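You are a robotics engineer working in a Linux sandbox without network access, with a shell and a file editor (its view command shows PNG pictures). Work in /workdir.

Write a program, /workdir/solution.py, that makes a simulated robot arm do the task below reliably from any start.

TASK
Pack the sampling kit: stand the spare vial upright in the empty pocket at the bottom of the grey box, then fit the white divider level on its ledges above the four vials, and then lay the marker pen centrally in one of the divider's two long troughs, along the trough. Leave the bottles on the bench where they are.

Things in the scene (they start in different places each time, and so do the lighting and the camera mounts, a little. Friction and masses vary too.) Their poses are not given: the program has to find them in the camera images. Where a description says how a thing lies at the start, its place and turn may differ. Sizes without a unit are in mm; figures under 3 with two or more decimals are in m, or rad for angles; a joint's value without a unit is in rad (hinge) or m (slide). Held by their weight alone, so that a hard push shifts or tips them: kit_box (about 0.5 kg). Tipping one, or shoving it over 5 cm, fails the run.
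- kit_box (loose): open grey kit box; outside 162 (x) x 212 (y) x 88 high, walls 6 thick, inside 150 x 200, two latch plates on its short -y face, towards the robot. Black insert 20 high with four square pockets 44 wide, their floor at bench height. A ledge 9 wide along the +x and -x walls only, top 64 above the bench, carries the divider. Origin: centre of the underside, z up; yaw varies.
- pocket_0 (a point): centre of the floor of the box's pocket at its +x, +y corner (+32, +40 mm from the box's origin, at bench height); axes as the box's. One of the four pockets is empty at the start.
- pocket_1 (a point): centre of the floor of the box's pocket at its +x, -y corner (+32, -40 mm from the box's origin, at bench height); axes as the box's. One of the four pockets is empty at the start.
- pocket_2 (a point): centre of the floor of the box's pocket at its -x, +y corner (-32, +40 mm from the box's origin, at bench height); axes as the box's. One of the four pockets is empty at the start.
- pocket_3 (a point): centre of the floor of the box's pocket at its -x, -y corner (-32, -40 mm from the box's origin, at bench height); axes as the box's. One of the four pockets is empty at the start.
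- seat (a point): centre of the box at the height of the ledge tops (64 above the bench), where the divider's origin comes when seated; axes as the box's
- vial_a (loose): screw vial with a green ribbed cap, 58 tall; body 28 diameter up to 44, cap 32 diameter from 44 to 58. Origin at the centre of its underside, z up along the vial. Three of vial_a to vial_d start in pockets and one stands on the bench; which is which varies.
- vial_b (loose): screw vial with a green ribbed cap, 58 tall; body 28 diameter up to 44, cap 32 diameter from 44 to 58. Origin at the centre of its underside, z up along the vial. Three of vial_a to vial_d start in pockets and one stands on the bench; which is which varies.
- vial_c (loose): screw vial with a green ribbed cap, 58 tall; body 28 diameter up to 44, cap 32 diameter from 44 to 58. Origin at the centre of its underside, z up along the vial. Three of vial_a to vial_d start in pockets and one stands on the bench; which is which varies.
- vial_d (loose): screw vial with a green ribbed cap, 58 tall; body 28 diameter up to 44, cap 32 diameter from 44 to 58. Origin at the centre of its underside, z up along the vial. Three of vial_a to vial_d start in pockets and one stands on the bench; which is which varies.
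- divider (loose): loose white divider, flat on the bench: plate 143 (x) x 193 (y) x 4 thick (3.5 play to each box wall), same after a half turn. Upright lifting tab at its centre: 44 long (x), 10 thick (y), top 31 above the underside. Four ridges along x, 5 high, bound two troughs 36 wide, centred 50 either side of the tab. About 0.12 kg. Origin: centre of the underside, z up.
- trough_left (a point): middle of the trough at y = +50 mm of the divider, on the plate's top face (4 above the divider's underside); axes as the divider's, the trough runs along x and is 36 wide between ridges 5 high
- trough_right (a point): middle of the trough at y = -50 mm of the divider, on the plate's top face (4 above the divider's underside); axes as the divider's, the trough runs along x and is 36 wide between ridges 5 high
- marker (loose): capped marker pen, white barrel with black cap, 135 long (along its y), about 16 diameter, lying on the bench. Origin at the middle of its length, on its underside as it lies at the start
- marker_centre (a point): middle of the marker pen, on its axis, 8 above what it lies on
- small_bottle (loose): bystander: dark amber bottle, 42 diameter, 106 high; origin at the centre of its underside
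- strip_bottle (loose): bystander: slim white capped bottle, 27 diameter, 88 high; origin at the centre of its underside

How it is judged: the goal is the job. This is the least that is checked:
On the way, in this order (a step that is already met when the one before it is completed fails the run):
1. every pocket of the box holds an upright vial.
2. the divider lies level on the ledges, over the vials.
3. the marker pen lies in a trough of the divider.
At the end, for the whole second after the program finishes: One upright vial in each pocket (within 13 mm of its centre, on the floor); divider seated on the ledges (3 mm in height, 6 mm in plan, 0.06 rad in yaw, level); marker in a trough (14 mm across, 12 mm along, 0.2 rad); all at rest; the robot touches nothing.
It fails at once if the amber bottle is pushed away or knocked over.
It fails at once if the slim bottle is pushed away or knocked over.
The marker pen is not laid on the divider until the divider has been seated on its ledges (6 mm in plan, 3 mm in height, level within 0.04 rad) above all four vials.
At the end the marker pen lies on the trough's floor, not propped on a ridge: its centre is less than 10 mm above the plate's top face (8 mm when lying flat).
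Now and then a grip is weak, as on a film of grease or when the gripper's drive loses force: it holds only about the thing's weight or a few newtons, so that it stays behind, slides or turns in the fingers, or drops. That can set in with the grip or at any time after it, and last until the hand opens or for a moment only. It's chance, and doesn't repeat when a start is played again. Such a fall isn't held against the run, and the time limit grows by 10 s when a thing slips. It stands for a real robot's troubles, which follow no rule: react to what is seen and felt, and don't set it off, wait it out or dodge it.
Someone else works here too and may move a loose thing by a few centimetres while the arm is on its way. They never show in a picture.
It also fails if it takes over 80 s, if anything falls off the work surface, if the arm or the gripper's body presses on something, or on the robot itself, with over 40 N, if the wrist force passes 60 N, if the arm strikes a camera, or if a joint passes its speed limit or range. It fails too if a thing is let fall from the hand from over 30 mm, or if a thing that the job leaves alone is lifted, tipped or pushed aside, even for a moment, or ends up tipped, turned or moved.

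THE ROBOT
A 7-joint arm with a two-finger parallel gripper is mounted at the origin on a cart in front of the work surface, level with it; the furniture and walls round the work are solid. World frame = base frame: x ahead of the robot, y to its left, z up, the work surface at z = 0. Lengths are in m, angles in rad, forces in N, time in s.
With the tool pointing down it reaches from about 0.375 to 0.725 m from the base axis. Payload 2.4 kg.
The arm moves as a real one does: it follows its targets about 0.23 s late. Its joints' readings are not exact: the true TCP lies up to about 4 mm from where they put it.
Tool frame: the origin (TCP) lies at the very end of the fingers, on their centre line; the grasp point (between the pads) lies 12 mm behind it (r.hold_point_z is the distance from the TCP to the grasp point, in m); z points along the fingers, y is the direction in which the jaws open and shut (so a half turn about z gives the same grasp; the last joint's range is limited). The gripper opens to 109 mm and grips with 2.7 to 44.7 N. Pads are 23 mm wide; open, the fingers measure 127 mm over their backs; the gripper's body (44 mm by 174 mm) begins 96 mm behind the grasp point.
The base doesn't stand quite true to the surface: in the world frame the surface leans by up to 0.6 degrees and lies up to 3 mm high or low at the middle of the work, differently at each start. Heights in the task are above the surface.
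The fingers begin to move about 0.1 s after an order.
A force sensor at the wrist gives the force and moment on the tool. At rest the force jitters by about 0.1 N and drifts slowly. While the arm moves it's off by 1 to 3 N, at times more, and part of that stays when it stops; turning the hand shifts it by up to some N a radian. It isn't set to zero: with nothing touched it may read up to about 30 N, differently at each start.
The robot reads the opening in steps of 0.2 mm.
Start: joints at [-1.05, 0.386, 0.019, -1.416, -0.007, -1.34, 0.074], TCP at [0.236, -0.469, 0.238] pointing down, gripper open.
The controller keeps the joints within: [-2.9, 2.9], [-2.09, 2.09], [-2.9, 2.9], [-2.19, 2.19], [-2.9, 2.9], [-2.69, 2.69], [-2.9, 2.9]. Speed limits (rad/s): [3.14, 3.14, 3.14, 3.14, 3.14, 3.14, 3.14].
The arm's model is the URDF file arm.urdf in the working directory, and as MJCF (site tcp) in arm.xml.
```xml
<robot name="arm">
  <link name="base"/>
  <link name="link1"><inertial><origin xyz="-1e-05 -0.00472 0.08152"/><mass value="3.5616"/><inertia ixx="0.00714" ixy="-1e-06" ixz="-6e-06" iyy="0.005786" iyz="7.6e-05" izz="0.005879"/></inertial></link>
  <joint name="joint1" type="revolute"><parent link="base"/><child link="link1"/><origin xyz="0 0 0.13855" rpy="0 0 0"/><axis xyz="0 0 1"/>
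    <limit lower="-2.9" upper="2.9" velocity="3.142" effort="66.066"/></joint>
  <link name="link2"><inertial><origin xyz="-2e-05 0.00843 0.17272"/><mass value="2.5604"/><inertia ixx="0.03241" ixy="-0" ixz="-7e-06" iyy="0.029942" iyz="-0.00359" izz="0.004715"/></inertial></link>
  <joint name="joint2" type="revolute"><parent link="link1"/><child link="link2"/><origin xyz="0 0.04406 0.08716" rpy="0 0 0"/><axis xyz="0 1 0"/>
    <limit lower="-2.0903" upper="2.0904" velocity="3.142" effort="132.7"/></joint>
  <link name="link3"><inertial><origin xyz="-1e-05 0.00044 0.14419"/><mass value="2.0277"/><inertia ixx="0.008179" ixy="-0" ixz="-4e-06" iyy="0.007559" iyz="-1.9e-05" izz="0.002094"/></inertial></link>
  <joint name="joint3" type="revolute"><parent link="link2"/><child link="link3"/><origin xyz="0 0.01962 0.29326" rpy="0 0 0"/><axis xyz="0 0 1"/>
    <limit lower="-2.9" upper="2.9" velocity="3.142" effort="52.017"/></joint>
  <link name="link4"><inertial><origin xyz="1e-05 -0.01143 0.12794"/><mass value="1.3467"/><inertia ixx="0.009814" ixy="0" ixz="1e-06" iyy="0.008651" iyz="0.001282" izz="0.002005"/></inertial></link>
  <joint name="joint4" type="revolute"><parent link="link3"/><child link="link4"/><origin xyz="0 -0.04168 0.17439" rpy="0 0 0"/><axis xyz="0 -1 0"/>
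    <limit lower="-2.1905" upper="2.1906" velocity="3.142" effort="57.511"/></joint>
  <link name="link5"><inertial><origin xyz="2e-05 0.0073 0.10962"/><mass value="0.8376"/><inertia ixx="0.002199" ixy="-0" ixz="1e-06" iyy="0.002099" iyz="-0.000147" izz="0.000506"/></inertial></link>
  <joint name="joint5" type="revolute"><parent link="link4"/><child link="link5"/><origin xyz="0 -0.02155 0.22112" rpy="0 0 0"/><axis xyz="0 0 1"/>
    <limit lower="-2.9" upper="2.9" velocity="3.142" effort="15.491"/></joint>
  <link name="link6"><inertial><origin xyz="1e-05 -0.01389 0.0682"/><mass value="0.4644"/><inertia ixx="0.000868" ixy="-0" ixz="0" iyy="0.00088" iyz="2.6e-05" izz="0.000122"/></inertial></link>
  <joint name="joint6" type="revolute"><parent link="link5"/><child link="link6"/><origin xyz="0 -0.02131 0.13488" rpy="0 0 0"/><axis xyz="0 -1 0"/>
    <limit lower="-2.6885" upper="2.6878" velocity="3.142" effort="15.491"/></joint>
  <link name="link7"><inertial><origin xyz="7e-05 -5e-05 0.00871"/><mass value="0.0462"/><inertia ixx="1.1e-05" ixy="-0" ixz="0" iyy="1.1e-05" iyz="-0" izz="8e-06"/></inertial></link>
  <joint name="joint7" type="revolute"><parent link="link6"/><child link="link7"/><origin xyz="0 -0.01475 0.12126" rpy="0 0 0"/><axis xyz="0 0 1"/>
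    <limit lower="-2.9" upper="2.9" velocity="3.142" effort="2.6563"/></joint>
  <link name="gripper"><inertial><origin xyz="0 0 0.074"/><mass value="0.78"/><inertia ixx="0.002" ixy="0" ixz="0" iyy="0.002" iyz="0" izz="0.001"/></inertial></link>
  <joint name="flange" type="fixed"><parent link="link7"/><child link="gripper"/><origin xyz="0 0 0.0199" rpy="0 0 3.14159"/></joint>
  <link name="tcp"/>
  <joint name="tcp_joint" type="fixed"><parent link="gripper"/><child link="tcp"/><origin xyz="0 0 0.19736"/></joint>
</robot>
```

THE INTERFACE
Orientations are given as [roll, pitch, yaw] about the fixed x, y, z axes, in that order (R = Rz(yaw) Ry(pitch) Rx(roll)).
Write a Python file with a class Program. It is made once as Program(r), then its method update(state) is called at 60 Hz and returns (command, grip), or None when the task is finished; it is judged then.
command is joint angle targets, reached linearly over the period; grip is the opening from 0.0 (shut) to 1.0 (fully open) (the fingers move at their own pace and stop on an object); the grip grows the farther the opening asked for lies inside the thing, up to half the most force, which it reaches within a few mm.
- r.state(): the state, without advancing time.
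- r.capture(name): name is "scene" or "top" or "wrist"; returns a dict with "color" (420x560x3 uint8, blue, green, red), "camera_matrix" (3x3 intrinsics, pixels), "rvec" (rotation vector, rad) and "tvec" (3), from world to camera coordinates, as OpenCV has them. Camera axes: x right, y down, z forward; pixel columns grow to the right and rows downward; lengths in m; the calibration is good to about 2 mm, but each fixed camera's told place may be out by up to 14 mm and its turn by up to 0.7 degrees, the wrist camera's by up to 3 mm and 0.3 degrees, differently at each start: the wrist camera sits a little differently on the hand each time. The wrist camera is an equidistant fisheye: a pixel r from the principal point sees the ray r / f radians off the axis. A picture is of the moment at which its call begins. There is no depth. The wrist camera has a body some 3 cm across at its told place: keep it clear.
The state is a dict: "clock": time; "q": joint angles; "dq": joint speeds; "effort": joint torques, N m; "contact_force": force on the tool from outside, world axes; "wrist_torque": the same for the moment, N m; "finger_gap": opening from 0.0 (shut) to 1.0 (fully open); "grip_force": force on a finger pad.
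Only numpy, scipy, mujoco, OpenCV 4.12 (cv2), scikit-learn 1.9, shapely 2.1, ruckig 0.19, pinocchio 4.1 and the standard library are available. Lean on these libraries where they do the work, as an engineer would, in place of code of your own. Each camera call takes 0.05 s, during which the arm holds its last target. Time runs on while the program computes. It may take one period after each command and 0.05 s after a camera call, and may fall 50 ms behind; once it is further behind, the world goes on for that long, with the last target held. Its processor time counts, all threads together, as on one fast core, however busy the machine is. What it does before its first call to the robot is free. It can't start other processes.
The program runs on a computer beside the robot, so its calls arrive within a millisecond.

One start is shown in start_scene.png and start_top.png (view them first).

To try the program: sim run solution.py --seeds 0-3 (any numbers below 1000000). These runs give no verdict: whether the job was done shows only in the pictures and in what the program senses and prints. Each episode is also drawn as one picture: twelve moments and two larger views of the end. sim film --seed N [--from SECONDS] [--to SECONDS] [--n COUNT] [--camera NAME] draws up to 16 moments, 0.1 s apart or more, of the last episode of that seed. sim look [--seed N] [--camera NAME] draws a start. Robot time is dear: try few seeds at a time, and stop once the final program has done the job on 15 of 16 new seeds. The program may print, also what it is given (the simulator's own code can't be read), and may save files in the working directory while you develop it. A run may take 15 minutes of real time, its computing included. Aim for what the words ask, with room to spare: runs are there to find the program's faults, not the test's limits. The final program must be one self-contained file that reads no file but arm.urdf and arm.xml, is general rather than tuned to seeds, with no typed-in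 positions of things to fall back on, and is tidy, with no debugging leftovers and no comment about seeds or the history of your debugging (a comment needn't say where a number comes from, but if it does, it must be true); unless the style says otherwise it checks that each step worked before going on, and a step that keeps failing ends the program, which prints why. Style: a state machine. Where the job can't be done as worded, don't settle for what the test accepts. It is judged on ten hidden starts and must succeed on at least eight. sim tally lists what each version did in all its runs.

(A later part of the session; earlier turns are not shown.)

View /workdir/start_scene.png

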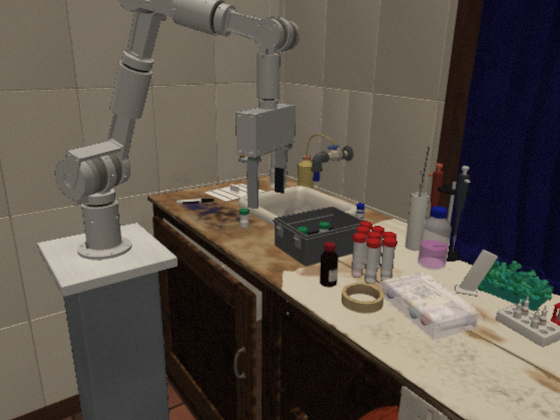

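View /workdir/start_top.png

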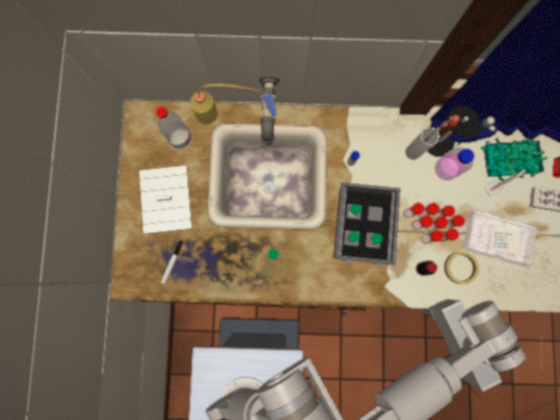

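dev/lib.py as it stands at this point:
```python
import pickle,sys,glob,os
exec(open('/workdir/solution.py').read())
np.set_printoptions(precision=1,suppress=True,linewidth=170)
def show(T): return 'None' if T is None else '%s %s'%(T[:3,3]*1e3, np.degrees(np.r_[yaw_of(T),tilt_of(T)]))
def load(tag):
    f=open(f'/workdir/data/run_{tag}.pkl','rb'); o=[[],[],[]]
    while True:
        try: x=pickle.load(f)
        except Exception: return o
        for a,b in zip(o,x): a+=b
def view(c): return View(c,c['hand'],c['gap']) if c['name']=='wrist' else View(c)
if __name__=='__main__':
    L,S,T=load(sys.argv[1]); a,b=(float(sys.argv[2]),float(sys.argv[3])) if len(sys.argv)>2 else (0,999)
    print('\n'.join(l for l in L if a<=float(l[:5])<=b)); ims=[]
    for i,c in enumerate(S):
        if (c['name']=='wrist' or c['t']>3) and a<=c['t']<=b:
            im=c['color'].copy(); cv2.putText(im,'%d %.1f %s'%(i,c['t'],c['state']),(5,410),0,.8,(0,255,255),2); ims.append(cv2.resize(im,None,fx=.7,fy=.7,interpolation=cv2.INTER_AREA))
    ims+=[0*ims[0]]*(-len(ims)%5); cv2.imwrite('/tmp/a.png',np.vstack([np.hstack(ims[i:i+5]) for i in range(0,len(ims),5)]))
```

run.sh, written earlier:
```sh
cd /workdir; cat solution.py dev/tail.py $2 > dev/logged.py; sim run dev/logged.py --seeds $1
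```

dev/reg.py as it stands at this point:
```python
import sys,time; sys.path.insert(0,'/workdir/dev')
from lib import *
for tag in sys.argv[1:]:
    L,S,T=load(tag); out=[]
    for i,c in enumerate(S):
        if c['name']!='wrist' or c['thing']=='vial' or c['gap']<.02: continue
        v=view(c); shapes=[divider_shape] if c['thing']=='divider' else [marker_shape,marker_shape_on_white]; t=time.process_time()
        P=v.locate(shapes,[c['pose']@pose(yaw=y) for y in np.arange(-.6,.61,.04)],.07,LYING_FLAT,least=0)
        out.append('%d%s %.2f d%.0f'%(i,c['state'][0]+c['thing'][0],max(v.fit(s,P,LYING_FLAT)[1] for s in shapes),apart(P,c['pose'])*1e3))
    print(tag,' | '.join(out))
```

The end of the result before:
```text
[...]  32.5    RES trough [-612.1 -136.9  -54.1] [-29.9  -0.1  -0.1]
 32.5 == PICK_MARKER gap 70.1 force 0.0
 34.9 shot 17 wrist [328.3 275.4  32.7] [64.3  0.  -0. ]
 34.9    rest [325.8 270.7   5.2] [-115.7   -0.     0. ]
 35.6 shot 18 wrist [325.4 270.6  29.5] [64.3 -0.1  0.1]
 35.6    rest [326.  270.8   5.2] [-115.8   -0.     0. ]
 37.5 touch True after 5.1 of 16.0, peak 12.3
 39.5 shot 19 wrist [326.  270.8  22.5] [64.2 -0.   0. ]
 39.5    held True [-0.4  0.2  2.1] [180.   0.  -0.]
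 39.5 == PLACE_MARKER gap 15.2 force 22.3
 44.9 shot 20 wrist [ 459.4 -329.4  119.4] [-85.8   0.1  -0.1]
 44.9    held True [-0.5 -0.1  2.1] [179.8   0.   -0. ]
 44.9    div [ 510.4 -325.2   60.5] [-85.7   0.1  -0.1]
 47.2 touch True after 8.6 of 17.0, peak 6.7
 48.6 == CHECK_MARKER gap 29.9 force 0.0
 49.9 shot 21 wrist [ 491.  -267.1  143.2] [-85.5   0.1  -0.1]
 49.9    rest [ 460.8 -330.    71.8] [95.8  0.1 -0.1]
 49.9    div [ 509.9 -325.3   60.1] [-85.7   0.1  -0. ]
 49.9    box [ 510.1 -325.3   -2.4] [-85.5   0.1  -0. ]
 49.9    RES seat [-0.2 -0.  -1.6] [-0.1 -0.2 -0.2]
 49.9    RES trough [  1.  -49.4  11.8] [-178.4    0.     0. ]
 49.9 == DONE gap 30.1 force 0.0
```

```bash
cd /workdir; python3 - <<'E'
import sys; sys.path.insert(0,'/workdir/dev')
from lib import *
L,S,T=load('-4.684')
for t in [t for t in T if 50.6<t[0]<52.5][::9]: print('%.2f'%t[0],t[1],'gap %.1f pad %.1f'%t[2:4],t[4])
E
python3 -m pyflakes solution.py; for r in 300-303 304-307; do sim run solution.py --seeds $r | sed 's/(forces smoothed.*limit)//' | grep -v -E "drawn|printed"; done
```

```text
50.61 [-0.9  1.1  7.2] gap 15.0 pad 22.3 [ 444.  -308.3   74.3]
50.76 [-0.3  1.   6.6] gap 15.0 pad 22.3 [ 444.  -308.3   74.3]
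50.91 [0.2 0.2 0.2] gap 16.4 pad 0.1 [ 444.1 -308.2   74.2]
51.06 [0.2 0.  0.3] gap 16.6 pad 0.0 [ 444.  -308.1   74.2]
51.21 [ 0.4  0.1 -0.1] gap 16.6 pad 0.0 [ 443.9 -308.1   74.2]
51.36 [ 0.4  0.4 -0.1] gap 16.6 pad 0.0 [ 443.6 -307.9   74.2]
51.51 [ 0.2  0.1 -0.1] gap 16.6 pad 0.0 [ 443.3 -307.6   77.1]
51.66 [ 0.3 -0.1 -0.1] gap 16.6 pad 0.0 [ 443.9 -307.9   80.4]
51.81 [ 0.3  0.2 -0.1] gap 16.6 pad 0.0 [ 444.1 -308.    82. ]
51.96 [ 0.4 -0.  -0. ] gap 25.6 pad 0.0 [ 444.1 -308.1   82.5]
52.11 [ 0.1  0.  -0. ] gap 29.9 pad 0.0 [ 444.1 -308.1   82.6]
52.26 [0.2 0.  0. ] gap 30.1 pad 0.0 [ 444.2 -308.1   82.7]
52.41 [ 0.5 -0.1 -1.2] gap 30.1 pad 0.0 [ 443.8 -307.8   85.6]
seed 300: ran (48.08 s, 0.64 s of it while the program computed)
  peaks : {'wrist_N': 11.35, 'joint_speed': 0.53}; upsets: ['divider was moved 15 mm at 16.2 s']
    The kit is packed.
seed 301: ran (21.93 s, 0.65 s of it while the program computed)
  peaks : {'wrist_N': 2.0, 'joint_speed': 0.4}
    7.0 s, PICK_VIAL: it is not seen from close by
    10.3 s, PICK_VIAL: it is not seen from close by
    13.8 s, PICK_VIAL: it is not seen from close by
    17.1 s, PICK_VIAL: it is not seen from close by
    20.6 s, PICK_VIAL: it is not seen from close by
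    Stopped: packing the vial keeps failing, for the reasons above.
seed 302: ran (47.06 s, 0.66 s of it while the program computed)
  peaks : {'wrist_N': 12.64, 'joint_speed': 0.46}; upsets: ['divider was moved 35 mm at 16.1 s']
    The kit is packed.
seed 303: ran (47.82 s, 0.65 s of it while the program computed)
  peaks : {'wrist_N': 13.32, 'joint_speed': 0.55}
    The kit is packed.
4 run
seed 304: ran (48.31 s, 0.69 s of it while the program computed)
  peaks : {'wrist_N': 12.28, 'joint_speed': 0.46}
    The kit is packed.
seed 305: stopped at 80.00 s: out of time (80.0 s, 3.13 s of it while the program computed)
  peaks : {'wrist_N': 8.19, 'joint_speed': 0.54}; upsets: ['divider was moved 32 mm at 17.1 s']
    23.9 s, PICK_DIVIDER: it slid in the fingers
    31.7 s, PICK_DIVIDER: it slid in the fingers
    55.0 s, CHECK_DIVIDER: the box is not seen
seed 306: ran (47.83 s, 0.68 s of it while the program computed)
  peaks : {'wrist_N': 10.65, 'joint_speed': 0.45}; upsets: ['divider was moved 31 mm at 16.0 s']
    The kit is packed.
seed 307: ran (48.33 s, 0.68 s of it while the program computed)
  peaks : {'wrist_N': 12.55, 'joint_speed': 0.41}
    The kit is packed.
4 run
```

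```bash
cd /workdir; cat > dev/stop.py <<'E'

Program.fault=lambda s,st,out: (s.flush() if st['clock']>9 else out)
E
bash dev/run.sh 301 dev/stop.py; T=$(grep tag /tmp/out.txt | awk '{print $2}'); python3 dev/lib.py $T 0 9; python3 - $T <<'E'
import sys; sys.path.insert(0,'/workdir/dev')
from lib import *
S=load(sys.argv[1])[1]; ims=[]
for c in S[4:10]:
    v=view(c); im=v.colour.copy()
    for o in v.caps():
        cv2.polylines(im,[o.astype(np.int32)],True,(0,0,255)); T,e=fit_cap([(v,o)],pose(v.on_plane(o.mean(0),.051)),STANDING); print(c['t'],show(T),e)
    ims.append(im)
cv2.imwrite('/tmp/b.png',np.vstack([np.hstack(ims[:3]),np.hstack(ims[3:])]))
E
bash dev/run.sh 305; python3 dev/lib.py $(grep tag /tmp/out.txt | awk '{print $2}') 0 99
```

View /tmp/b.png

View /tmp/a.png

```text
seed 301: ran (10.31 s, 0.66 s of it while the program computed)
  peaks : {'wrist_N': 2.0, 'joint_speed': 0.4}
    tag -1.250
         2.0    RES vials None [ 3.3  0.9 -0.3] [ 3.  -0.5 -0.9] [-0.2 -2.4 -0.4]
       -
       -
       touch [] 
    7.0 s, PICK_VIAL: it is not seen from close by
1 run
  0.0 == SURVEY gap 108.9 force 0.0
  0.0 shot 0 top [ 236.3 -468.   237.3] [-63.4   0.2  -0.1]
  0.0 shot 1 top [ 236.4 -467.9  237.2] [-63.4   0.2  -0.1]
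  0.0 shot 2 top [ 236.4 -468.   237.3] [-63.4   0.2  -0.1]
  0.0 shot 3 top [ 236.4 -468.   237.3] [-63.4   0.2  -0.1]
  0.0 == INSPECT_BOX gap 108.9 force 0.0
  2.0 shot 4 wrist [ 508.1 -304.7  145.6] [-79.7  -0.   -0. ]
  2.0    box [ 538.2 -342.1   -1.6] [-80.2  -0.2   0. ]
  2.0    RES vials None [ 3.3  0.9 -0.3] [ 3.  -0.5 -0.9] [-0.2 -2.4 -0.4]
  2.0 == FIND_VIAL gap 108.9 force 0.0
  3.8 shot 5 wrist [435.4 -76.2 144.8] [-80.2   0.    0. ]
  4.8 shot 6 wrist [379.5 -31.4 125.2] [-80.2  -0.    0. ]
  5.8 shot 7 wrist [457.4 -17.5 125.2] [-80.2  -0.   -0.1]
  5.8    fallen [444.4 -85.9  45.2] [-126.5    2.    -1.5]
  5.8 == PICK_VIAL gap 108.9 force 0.0
  7.0 shot 8 wrist [444.7 -84.5  65.4] [-80.1   0.    0. ]
  7.0    rest None
  7.0 == RECOVER gap 58.0 force 0.0
  8.5 == FIND_VIAL gap 58.0 force 0.0
1.975 [ 491.1 -317.5   49.5] [-0.  0.  0.] 0.3270723789067953
1.975 [ 572.2 -306.7   48.7] [ 0.  0. -0.] 0.3288182198181736
1.975 [ 505.8 -383.2   49.7] [-0.  0.  0.] 0.22811716835214738
3.7583 [443.1 -79.4  22.7] [-0.  0.  0.] 0.6275824468714732
4.7583 [449.2 -84.7  23.5] [-0.  0. -0.] 0.34825094318078403
5.825 [444.2 -85.9  45.1] [ 0. -0.  0.] 0.22299542714975992
7.0417 [441.1 -77.   26.8] [-0.  0. -0.] 0.9322301254698365
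seed 305: stopped at 80.00 s: out of time (80.0 s, 1.78 s of it while the program computed)
  peaks : {'wrist_N': 7.77, 'joint_speed': 0.54}; upsets: ['divider was moved 32 mm at 17.1 s']
    tag -10.038
        64.1    RES vials [ 2.1  0.9 -0.4] [-0.8 -3.5 -2.7] None None
        70.0    RES seat [-0.  -0.3 -2.2] [-0.  -0.3 -0. ]
        72.0    RES trough [-609.3 -113.4  -52.9] [27.5 -0.2 -0.5]
       touch ['True 10.0/4.0', 'False 20.0/1.5', 'True 18.2/2.9', 'False 12.0/0.5', 'True 9.2/4.6', 'False 12.0/0.3', 'True 5.0/4.6', 'True 6.8/7.8'] 
    23.9 s, PICK_DIVIDER: it slid in the fingers
    31.7 s, PICK_DIVIDER: it slid in the fingers
    53.4 s, CHECK_DIVIDER: the box is not seen
1 run
  0.0 == SURVEY gap 108.9 force 0.0
  0.0 shot 0 top [ 238.3 -466.6  235.9] [-63.1   0.4  -0. ]
  0.0 shot 1 top [ 238.3 -466.6  235.9] [-63.1   0.4  -0. ]
  0.0 shot 2 top [ 238.3 -466.6  235.9] [-63.1   0.4  -0. ]
  0.0 shot 3 top [ 238.4 -466.6  235.9] [-63.1   0.4  -0. ]
  0.0 == INSPECT_BOX gap 108.9 force 0.0
  2.0 shot 4 wrist [ 557.7 -255.8  145.1] [-89.   0.  -0.]
  2.0    box [ 570.8 -331.7   -4.6] [-88.7   0.3  -0.1]
  2.0    RES vials None [-1.2 -3.2 -0.6] [-0.5  0.9  0.5] [-0.8 -0.6  0.9]
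  2.0 == FIND_VIAL gap 108.9 force 0.0
  3.9 shot 5 wrist [460.5 -28.6 144.8] [-88.7  -0.    0.1]
  3.9 == PICK_VIAL gap 70.1 force 0.0
  5.1 shot 6 wrist [454.9 -73.4  66.7] [-88.6  -0.   -0. ]
  5.1    rest [454.4 -73.   43.8] [-88.7   0.    0. ]
  7.6 shot 7 wrist [454.4 -72.9  47.1] [-88.7   0.   -0. ]
  7.6    held True [-0.1 -2.2 16.3] [ 0. -0.  0.]
  7.6 == PLACE_VIAL gap 29.5 force 22.2
 10.2 shot 8 wrist [ 613.7 -362.9  143.9] [-88.7   0.2  -0.1]
 10.2    held True [ 0.6 -1.9 17.5] [ 0. -0.  0.]
 10.2    box [ 571.  -331.8   -4.2] [-88.7   0.4  -0.1]
 11.3 shot 9 wrist [ 613.7 -362.7   65.2] [-88.6   0.4  -0.1]
 11.3    held True [ 0.3 -2.  16.9] [ 0. -0.  0.]
 11.3    box [ 570.7 -332.    -4.2] [-88.8   0.4  -0.1]
 13.5 touch True after 10.0 of 15.0, peak 4.0
 13.9 == CHECK_VIALS gap 43.9 force 0.0
 15.4 shot 10 wrist [ 553.9 -274.3  140.8] [-88.8   0.4  -0.1]
 15.4    box [ 570.8 -331.6   -4.4] [-88.7   0.4  -0.1]
 15.4    RES vials [2.  0.8 0.1] [-1.6 -2.7  1. ] [-0.6  0.8  0.7] [-1.2 -0.6 -0.3]
 15.4 == FIND_DIVIDER gap 43.9 force 0.0
 18.6 shot 11 wrist [634.1 298.7 145.7] [-179.4    0.    -0.1]
 18.6    rest [581.9 323.5   1.1] [0.7 0.1 0. ]
 18.6    RES seat [-654.7   25.7  -63.6] [89.4 -0.2 -0.4]
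 18.6 == PICK_DIVIDER gap 70.1 force 0.0
 19.8 shot 12 wrist [582.1 323.4  47.1] [-179.3    1.7    0.1]
 19.8    rest [581.9 323.4   2.8] [0.5 0.1 0.1]
 22.2 shot 13 wrist [581.5 323.6  33.5] [-179.5    1.8    0.1]
 22.2    held True [ -0.2   1.6 -21.3] [-180.    -0.    -0.3]
 23.6 touch False after 20.0 of 20.0, peak 1.5
 23.9 == RECOVER gap 21.9 force 0.0
 25.4 == FIND_DIVIDER gap 22.1 force 0.0
 26.3 shot 14 wrist [612.1 298.7 145.2] [-179.6    0.1   -0.1]
 26.3    anywhere [582.6 325.4  -1.4] [ 0.6  0.  -0. ]
 26.3    RES seat [-656.6   26.4  -66.1] [89.3 -0.1 -0.4]
 26.3 == PICK_DIVIDER gap 108.7 force 0.0
 27.5 shot 15 wrist [582.8 325.3  45.4] [-179.4    2.3   -0. ]
 27.5    rest [582.5 325.1  -0. ] [ 0.5  0.  -0. ]
 29.8 shot 16 wrist [581.7 325.   30.2] [-179.5    2.3    0.1]
 29.8    held True [  0.1   2.1 -19.4] [-179.9    0.     0.1]
 31.3 touch True after 18.2 of 20.0, peak 2.9
 31.7 == RECOVER gap 21.9 force 0.0
 33.2 == FIND_DIVIDER gap 22.1 force 0.0
 34.1 shot 17 wrist [612.5 299.3 145.2] [-179.5    0.1   -0.1]
 34.1    anywhere [582.6 326.9  -2.9] [ 0.9 -0.  -0. ]
 34.1    RES seat [-658.1   26.4  -67.6] [89.6 -0.1 -0.5]
 34.1 == PICK_DIVIDER gap 108.9 force 0.0
 35.2 shot 18 wrist [582.9 326.9  43.9] [-179.1    2.3   -0. ]
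 35.2    rest [582.4 326.4  -2.2] [ 0.6 -0.1 -0.1]
 37.6 shot 19 wrist [581.9 325.8  28.1] [-179.5    2.2    0.1]
 37.6    held True [  0.1   2.3 -18. ] [-179.9    0.     0.1]
 37.6 == PLACE_DIVIDER gap 10.0 force 22.2
 45.0 shot 20 wrist [ 565.  -192.3  128.1] [-88.8   0.3  -0.2]
 45.0    held True [ -0.2   3.8 -22.3] [-180.     0.1   -0.4]
 45.0    box [ 570.5 -331.1   -3.9] [-88.8   0.4  -0.1]
 45.0    RES vials None None [-0.2  0.9 -0.4] [-0.3 -1.  -1.4]
 46.1 shot 21 wrist [ 564.3 -253.2  132. ] [-89.    0.8  -0.1]
 46.1    held True [  0.  -18.1 -36.5] [-179.9    0.    -0.6]
 46.1    box [ 570.9 -331.3   -3.8] [-88.8   0.4  -0.1]
 47.0 shot 22 wrist [ 586.7 -252.7  146.1] [-88.8   1.1  -0.1]
 47.0    held True [ -0.  -18.1 -36.6] [-179.9    0.    -0.1]
 47.0    box [ 570.8 -331.4   -4.4] [-88.8   0.4  -0.2]
 47.0    RES vials [2.  1.  0.3] [-0.9 -3.7 -2.8] None None
 49.7 touch False after 12.0 of 12.0, peak 0.5
 51.7 touch True after 9.2 of 13.0, peak 4.6
 52.1 == CHECK_DIVIDER gap 29.9 force 0.0
 53.4 shot 23 wrist [ 554.3 -273.   141.1] [-88.7   0.5  -0.1]
 53.4    div [ 592.7 -332.4   70.5] [-89.5   0.4  -0.2]
 53.4 == RECOVER gap 30.1 force 0.0
 54.8 == FIND_DIVIDER gap 30.1 force 0.0
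 55.8 shot 24 wrist [ 592.6 -302.1  145.7] [-89.5  -0.   -0.1]
 55.8    anywhere [ 588.  -332.1   70.5] [-88.8   1.4  -7.7]
 55.8    RES seat [-0.4 -4.7  0. ] [0.8 7.5 0.9]
 55.8 == PICK_DIVIDER gap 108.9 force 0.0
 57.7 shot 25 wrist [ 586.8 -331.8  117.7] [-88.7   1.4  -7.7]
 57.7    rest [ 588.4 -332.    70.8] [-88.9   1.3  -7.7]
 59.9 shot 26 wrist [ 586.3 -332.1  100.9] [-88.9   1.4  -7.6]
 59.9    held True [ -0.   -1.9 -11.9] [ 0.2 -0.  -0.4]
 59.9 == PLACE_DIVIDER gap 10.0 force 22.3
 61.7 shot 27 wrist [ 593.8 -193.5  133.1] [-89.7   0.9  -0.3]
 61.7    held True [  0.3  -1.8 -11.8] [ 0.  -0.  -0.5]
 61.7    box [ 570.3 -331.1   -4.8] [-88.7   0.4  -0.2]
 63.1 shot 28 wrist [ 568.5 -192.   121.3] [-88.7   1.   -0.2]
 63.1    held True [  0.   -1.8 -11.8] [ 0.1 -0.  -0.5]
 63.1    box [ 570.5 -331.2   -3.9] [-88.8   0.5  -0.2]
 63.1    RES vials None None [-0.4  0.9  0.1] [-0.3 -0.9 -2.1]
 64.1 shot 29 wrist [ 569.7 -252.7  121.6] [-89.    0.9  -0.3]
 64.1    held True [  0.3  -1.9 -11.9] [ 0.1 -0.  -0.4]
 64.1    box [ 570.7 -331.5   -4.2] [-88.7   0.5  -0.2]
 64.1    RES vials [ 2.1  0.9 -0.4] [-0.8 -3.5 -2.7] None None
 66.8 touch False after 12.0 of 12.0, peak 0.3
 68.4 touch True after 5.0 of 13.0, peak 4.6
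 68.8 == CHECK_DIVIDER gap 29.9 force 0.0
 70.0 shot 30 wrist [ 553.8 -273.5  141. ] [-88.7   0.5  -0.2]
 70.0    div [ 570.3 -332.1   57.9] [-88.7   0.5  -0.2]
 70.0    box [ 571.  -331.6   -3.9] [-88.7   0.4  -0.2]
 70.0    RES seat [-0.  -0.3 -2.2] [-0.  -0.3 -0. ]
 70.0 == FIND_MARKER gap 30.1 force 0.0
 72.0 shot 31 wrist [439.  298.1 145.4] [-61.6   0.   -0. ]
 72.0    rest [443.6 275.    9.3] [-61.3  -0.   -0. ]
 72.0    RES trough [-609.3 -113.4  -52.9] [27.5 -0.2 -0.5]
 72.0 == PICK_MARKER gap 70.1 force 0.0
 73.2 shot 32 wrist [444.  275.6  35.4] [-61.2   0.   -0.1]
 73.2    rest [444.  274.3   9.3] [-61.3  -0.   -0. ]
 75.1 touch True after 6.8 of 16.0, peak 7.8
 77.0 shot 33 wrist [444.  274.3  24.7] [-61.3  -0.   -0. ]
 77.0    held True [-0.  -1.7  3.9] [-0.3 -0.  -0.1]
 77.0 == PLACE_MARKER gap 15.0 force 22.3
Traceback (most recent call last):
  File "<stdin>", line 9, in <module>
ValueError: all the input array dimensions except for the concatenation axis must match exactly, but along dimension 1, the array at index 0 has size 1680 and the array at index 1 has size 1120
```

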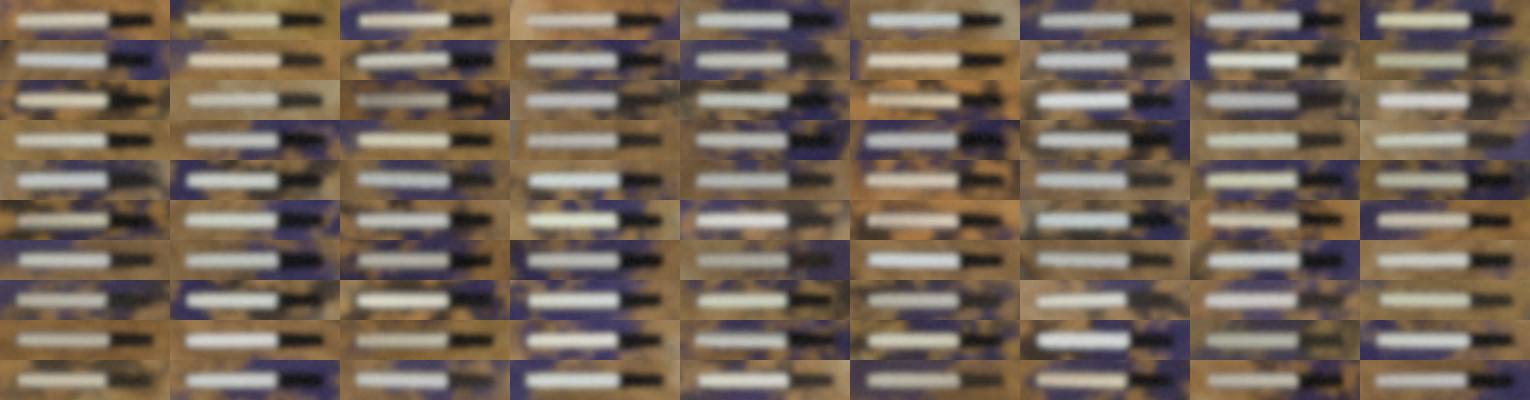

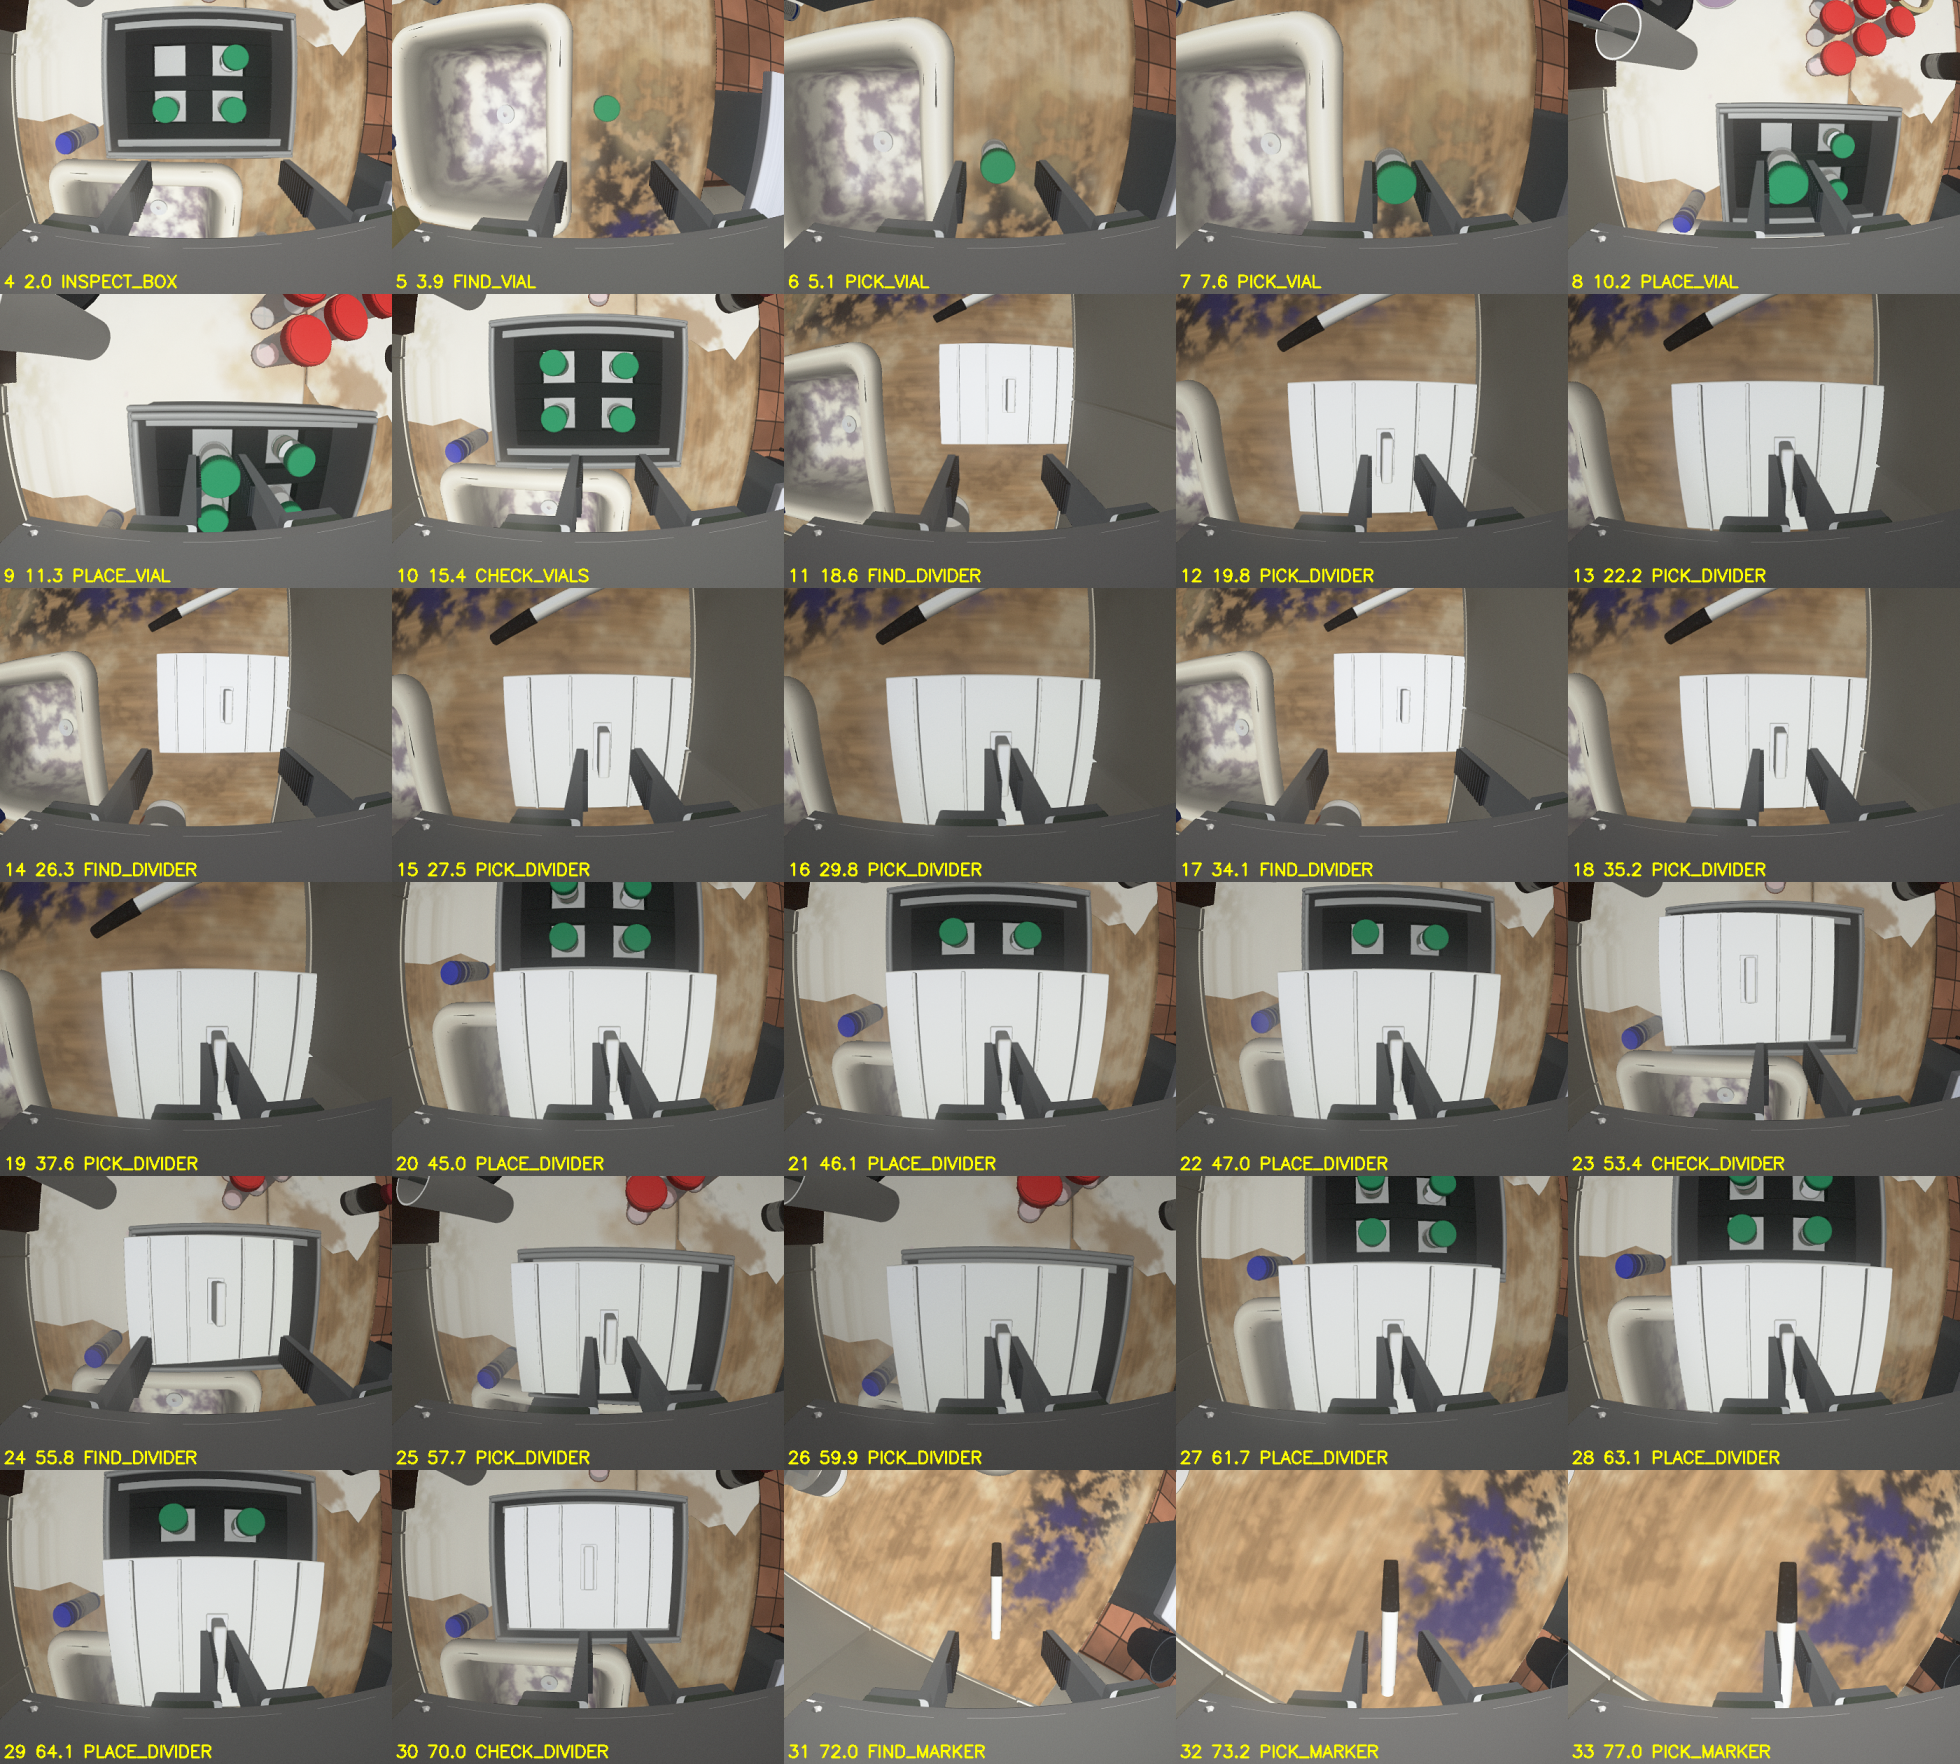

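```bash
cd /workdir; python3 - <<'E'
import sys; sys.path.insert(0,'/workdir/dev')
from lib import *
S=load('-1.250')[1]; ims=[]
for c in S[5:9]:
    v=view(c); im=cv2.resize(v.colour,None,fx=4,fy=4,interpolation=cv2.INTER_NEAREST)
    o=v.caps()[0]; cv2.polylines(im,[(o*4+2).astype(np.int32)],True,(0,0,255)); x,y=(o.mean(0)*4).astype(int); ims.append(im[y-200:y+200,x-200:x+200])
    print(v.colour[y//4,x//4-32:x//4+33:4].T, cv2.cvtColor(v.colour,cv2.COLOR_BGR2HSV)[y//4,x//4])
cv2.imwrite('/tmp/b.png',np.hstack(ims))
for f in sorted(glob.glob('data/run_*')):
    S=load(f[9:-4])[1]; print(f[9:-4],[next(('%.1f'%(c['held'][1,3]*1e3) for c in S if c['state']==k),None) for k in('PLACE_VIAL','PLACE_DIVIDER','PLACE_MARKER')],end='; ')
E
```

View /tmp/b.png

```text
[[121 122 118 112 102 101  98 103  97 102  98 100  97  97  97  95  94]
 [159 161 158 152 154 151 150 153 149 152 148 152 149 135 136 133 133]
 [176 180 176 171 107 101  99 103  99 105 102 102  95 153 153 151 158]] [ 59  89 149]
[[145 142 141 128 116 113 114 112 115 113 109 110 113  87  91 111 111]
 [190 184 179 169 170 167 168 165 167 167 164 167 168 126 121 155 154]
 [209 204 197 183 121 114 116 114 116 115 112 115 116 109 123 174 175]] [ 59  79 167]
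[[123 113 107 122 101 101  99  99 105  98  98 100  99  94  97 101  90]
 [164 147 136 144 156 157 156 154 160 154 153 157 155 149 137 141 130]
 [185 167 155 143  72  74  71  73  76  70  67  73  71  69 154 157 146]] [ 70 134 160]
[[105 100  88  91  93  92  94  96  91  95  93  91  93  91  86  90  81]
 [142 140 129 140 139 140 140 145 141 144 142 140 143 140 134 125 118]
 [160 157  91  90  88  86  81  81  74  77  74  78  85  81  83 137 135]] [ 68 121 141]
-0.152 ['-0.1', '-0.2', '-0.8']; -0.316 ['-1.7', '-1.7', '-1.5']; -1.250 [None, None, None]; -10.038 ['-2.2', '2.3', None]; -2.469 ['-3.2', '-2.9', '-3.1']; -3.437 ['0.5', '0.7', '0.5']; -4.684 ['-0.6', '-0.1', '-0.5']; -5.506 ['0.0', '0.3', '0.2']; -9.564 ['-1.4', '-0.9', '-0.8']; 1.638 ['-0.6', '-0.1', '-0.3']; 1.849 ['-1.1', '-0.8', '-1.0']; 1.904 ['-2.1', '-1.2', None]; 1.971 ['-2.8', '-2.2', '-2.2']; 10.120 ['-2.0', '-1.5', '-1.3']; 2.284 ['-0.4', '-0.3', '-0.3']; 3.531 ['-4.1', '-3.5', '-3.6']; 3.854 ['-1.2', '-0.6', '-0.9']; 4.229 ['-2.1', '-1.4', '-1.9']; 8.516 ['-1.0', '-0.7', '-0.4']; 8.720 ['-1.6', '-1.2', '-1.3']; 9.879 ['-1.2', '-0.9', '-0.7'];
```

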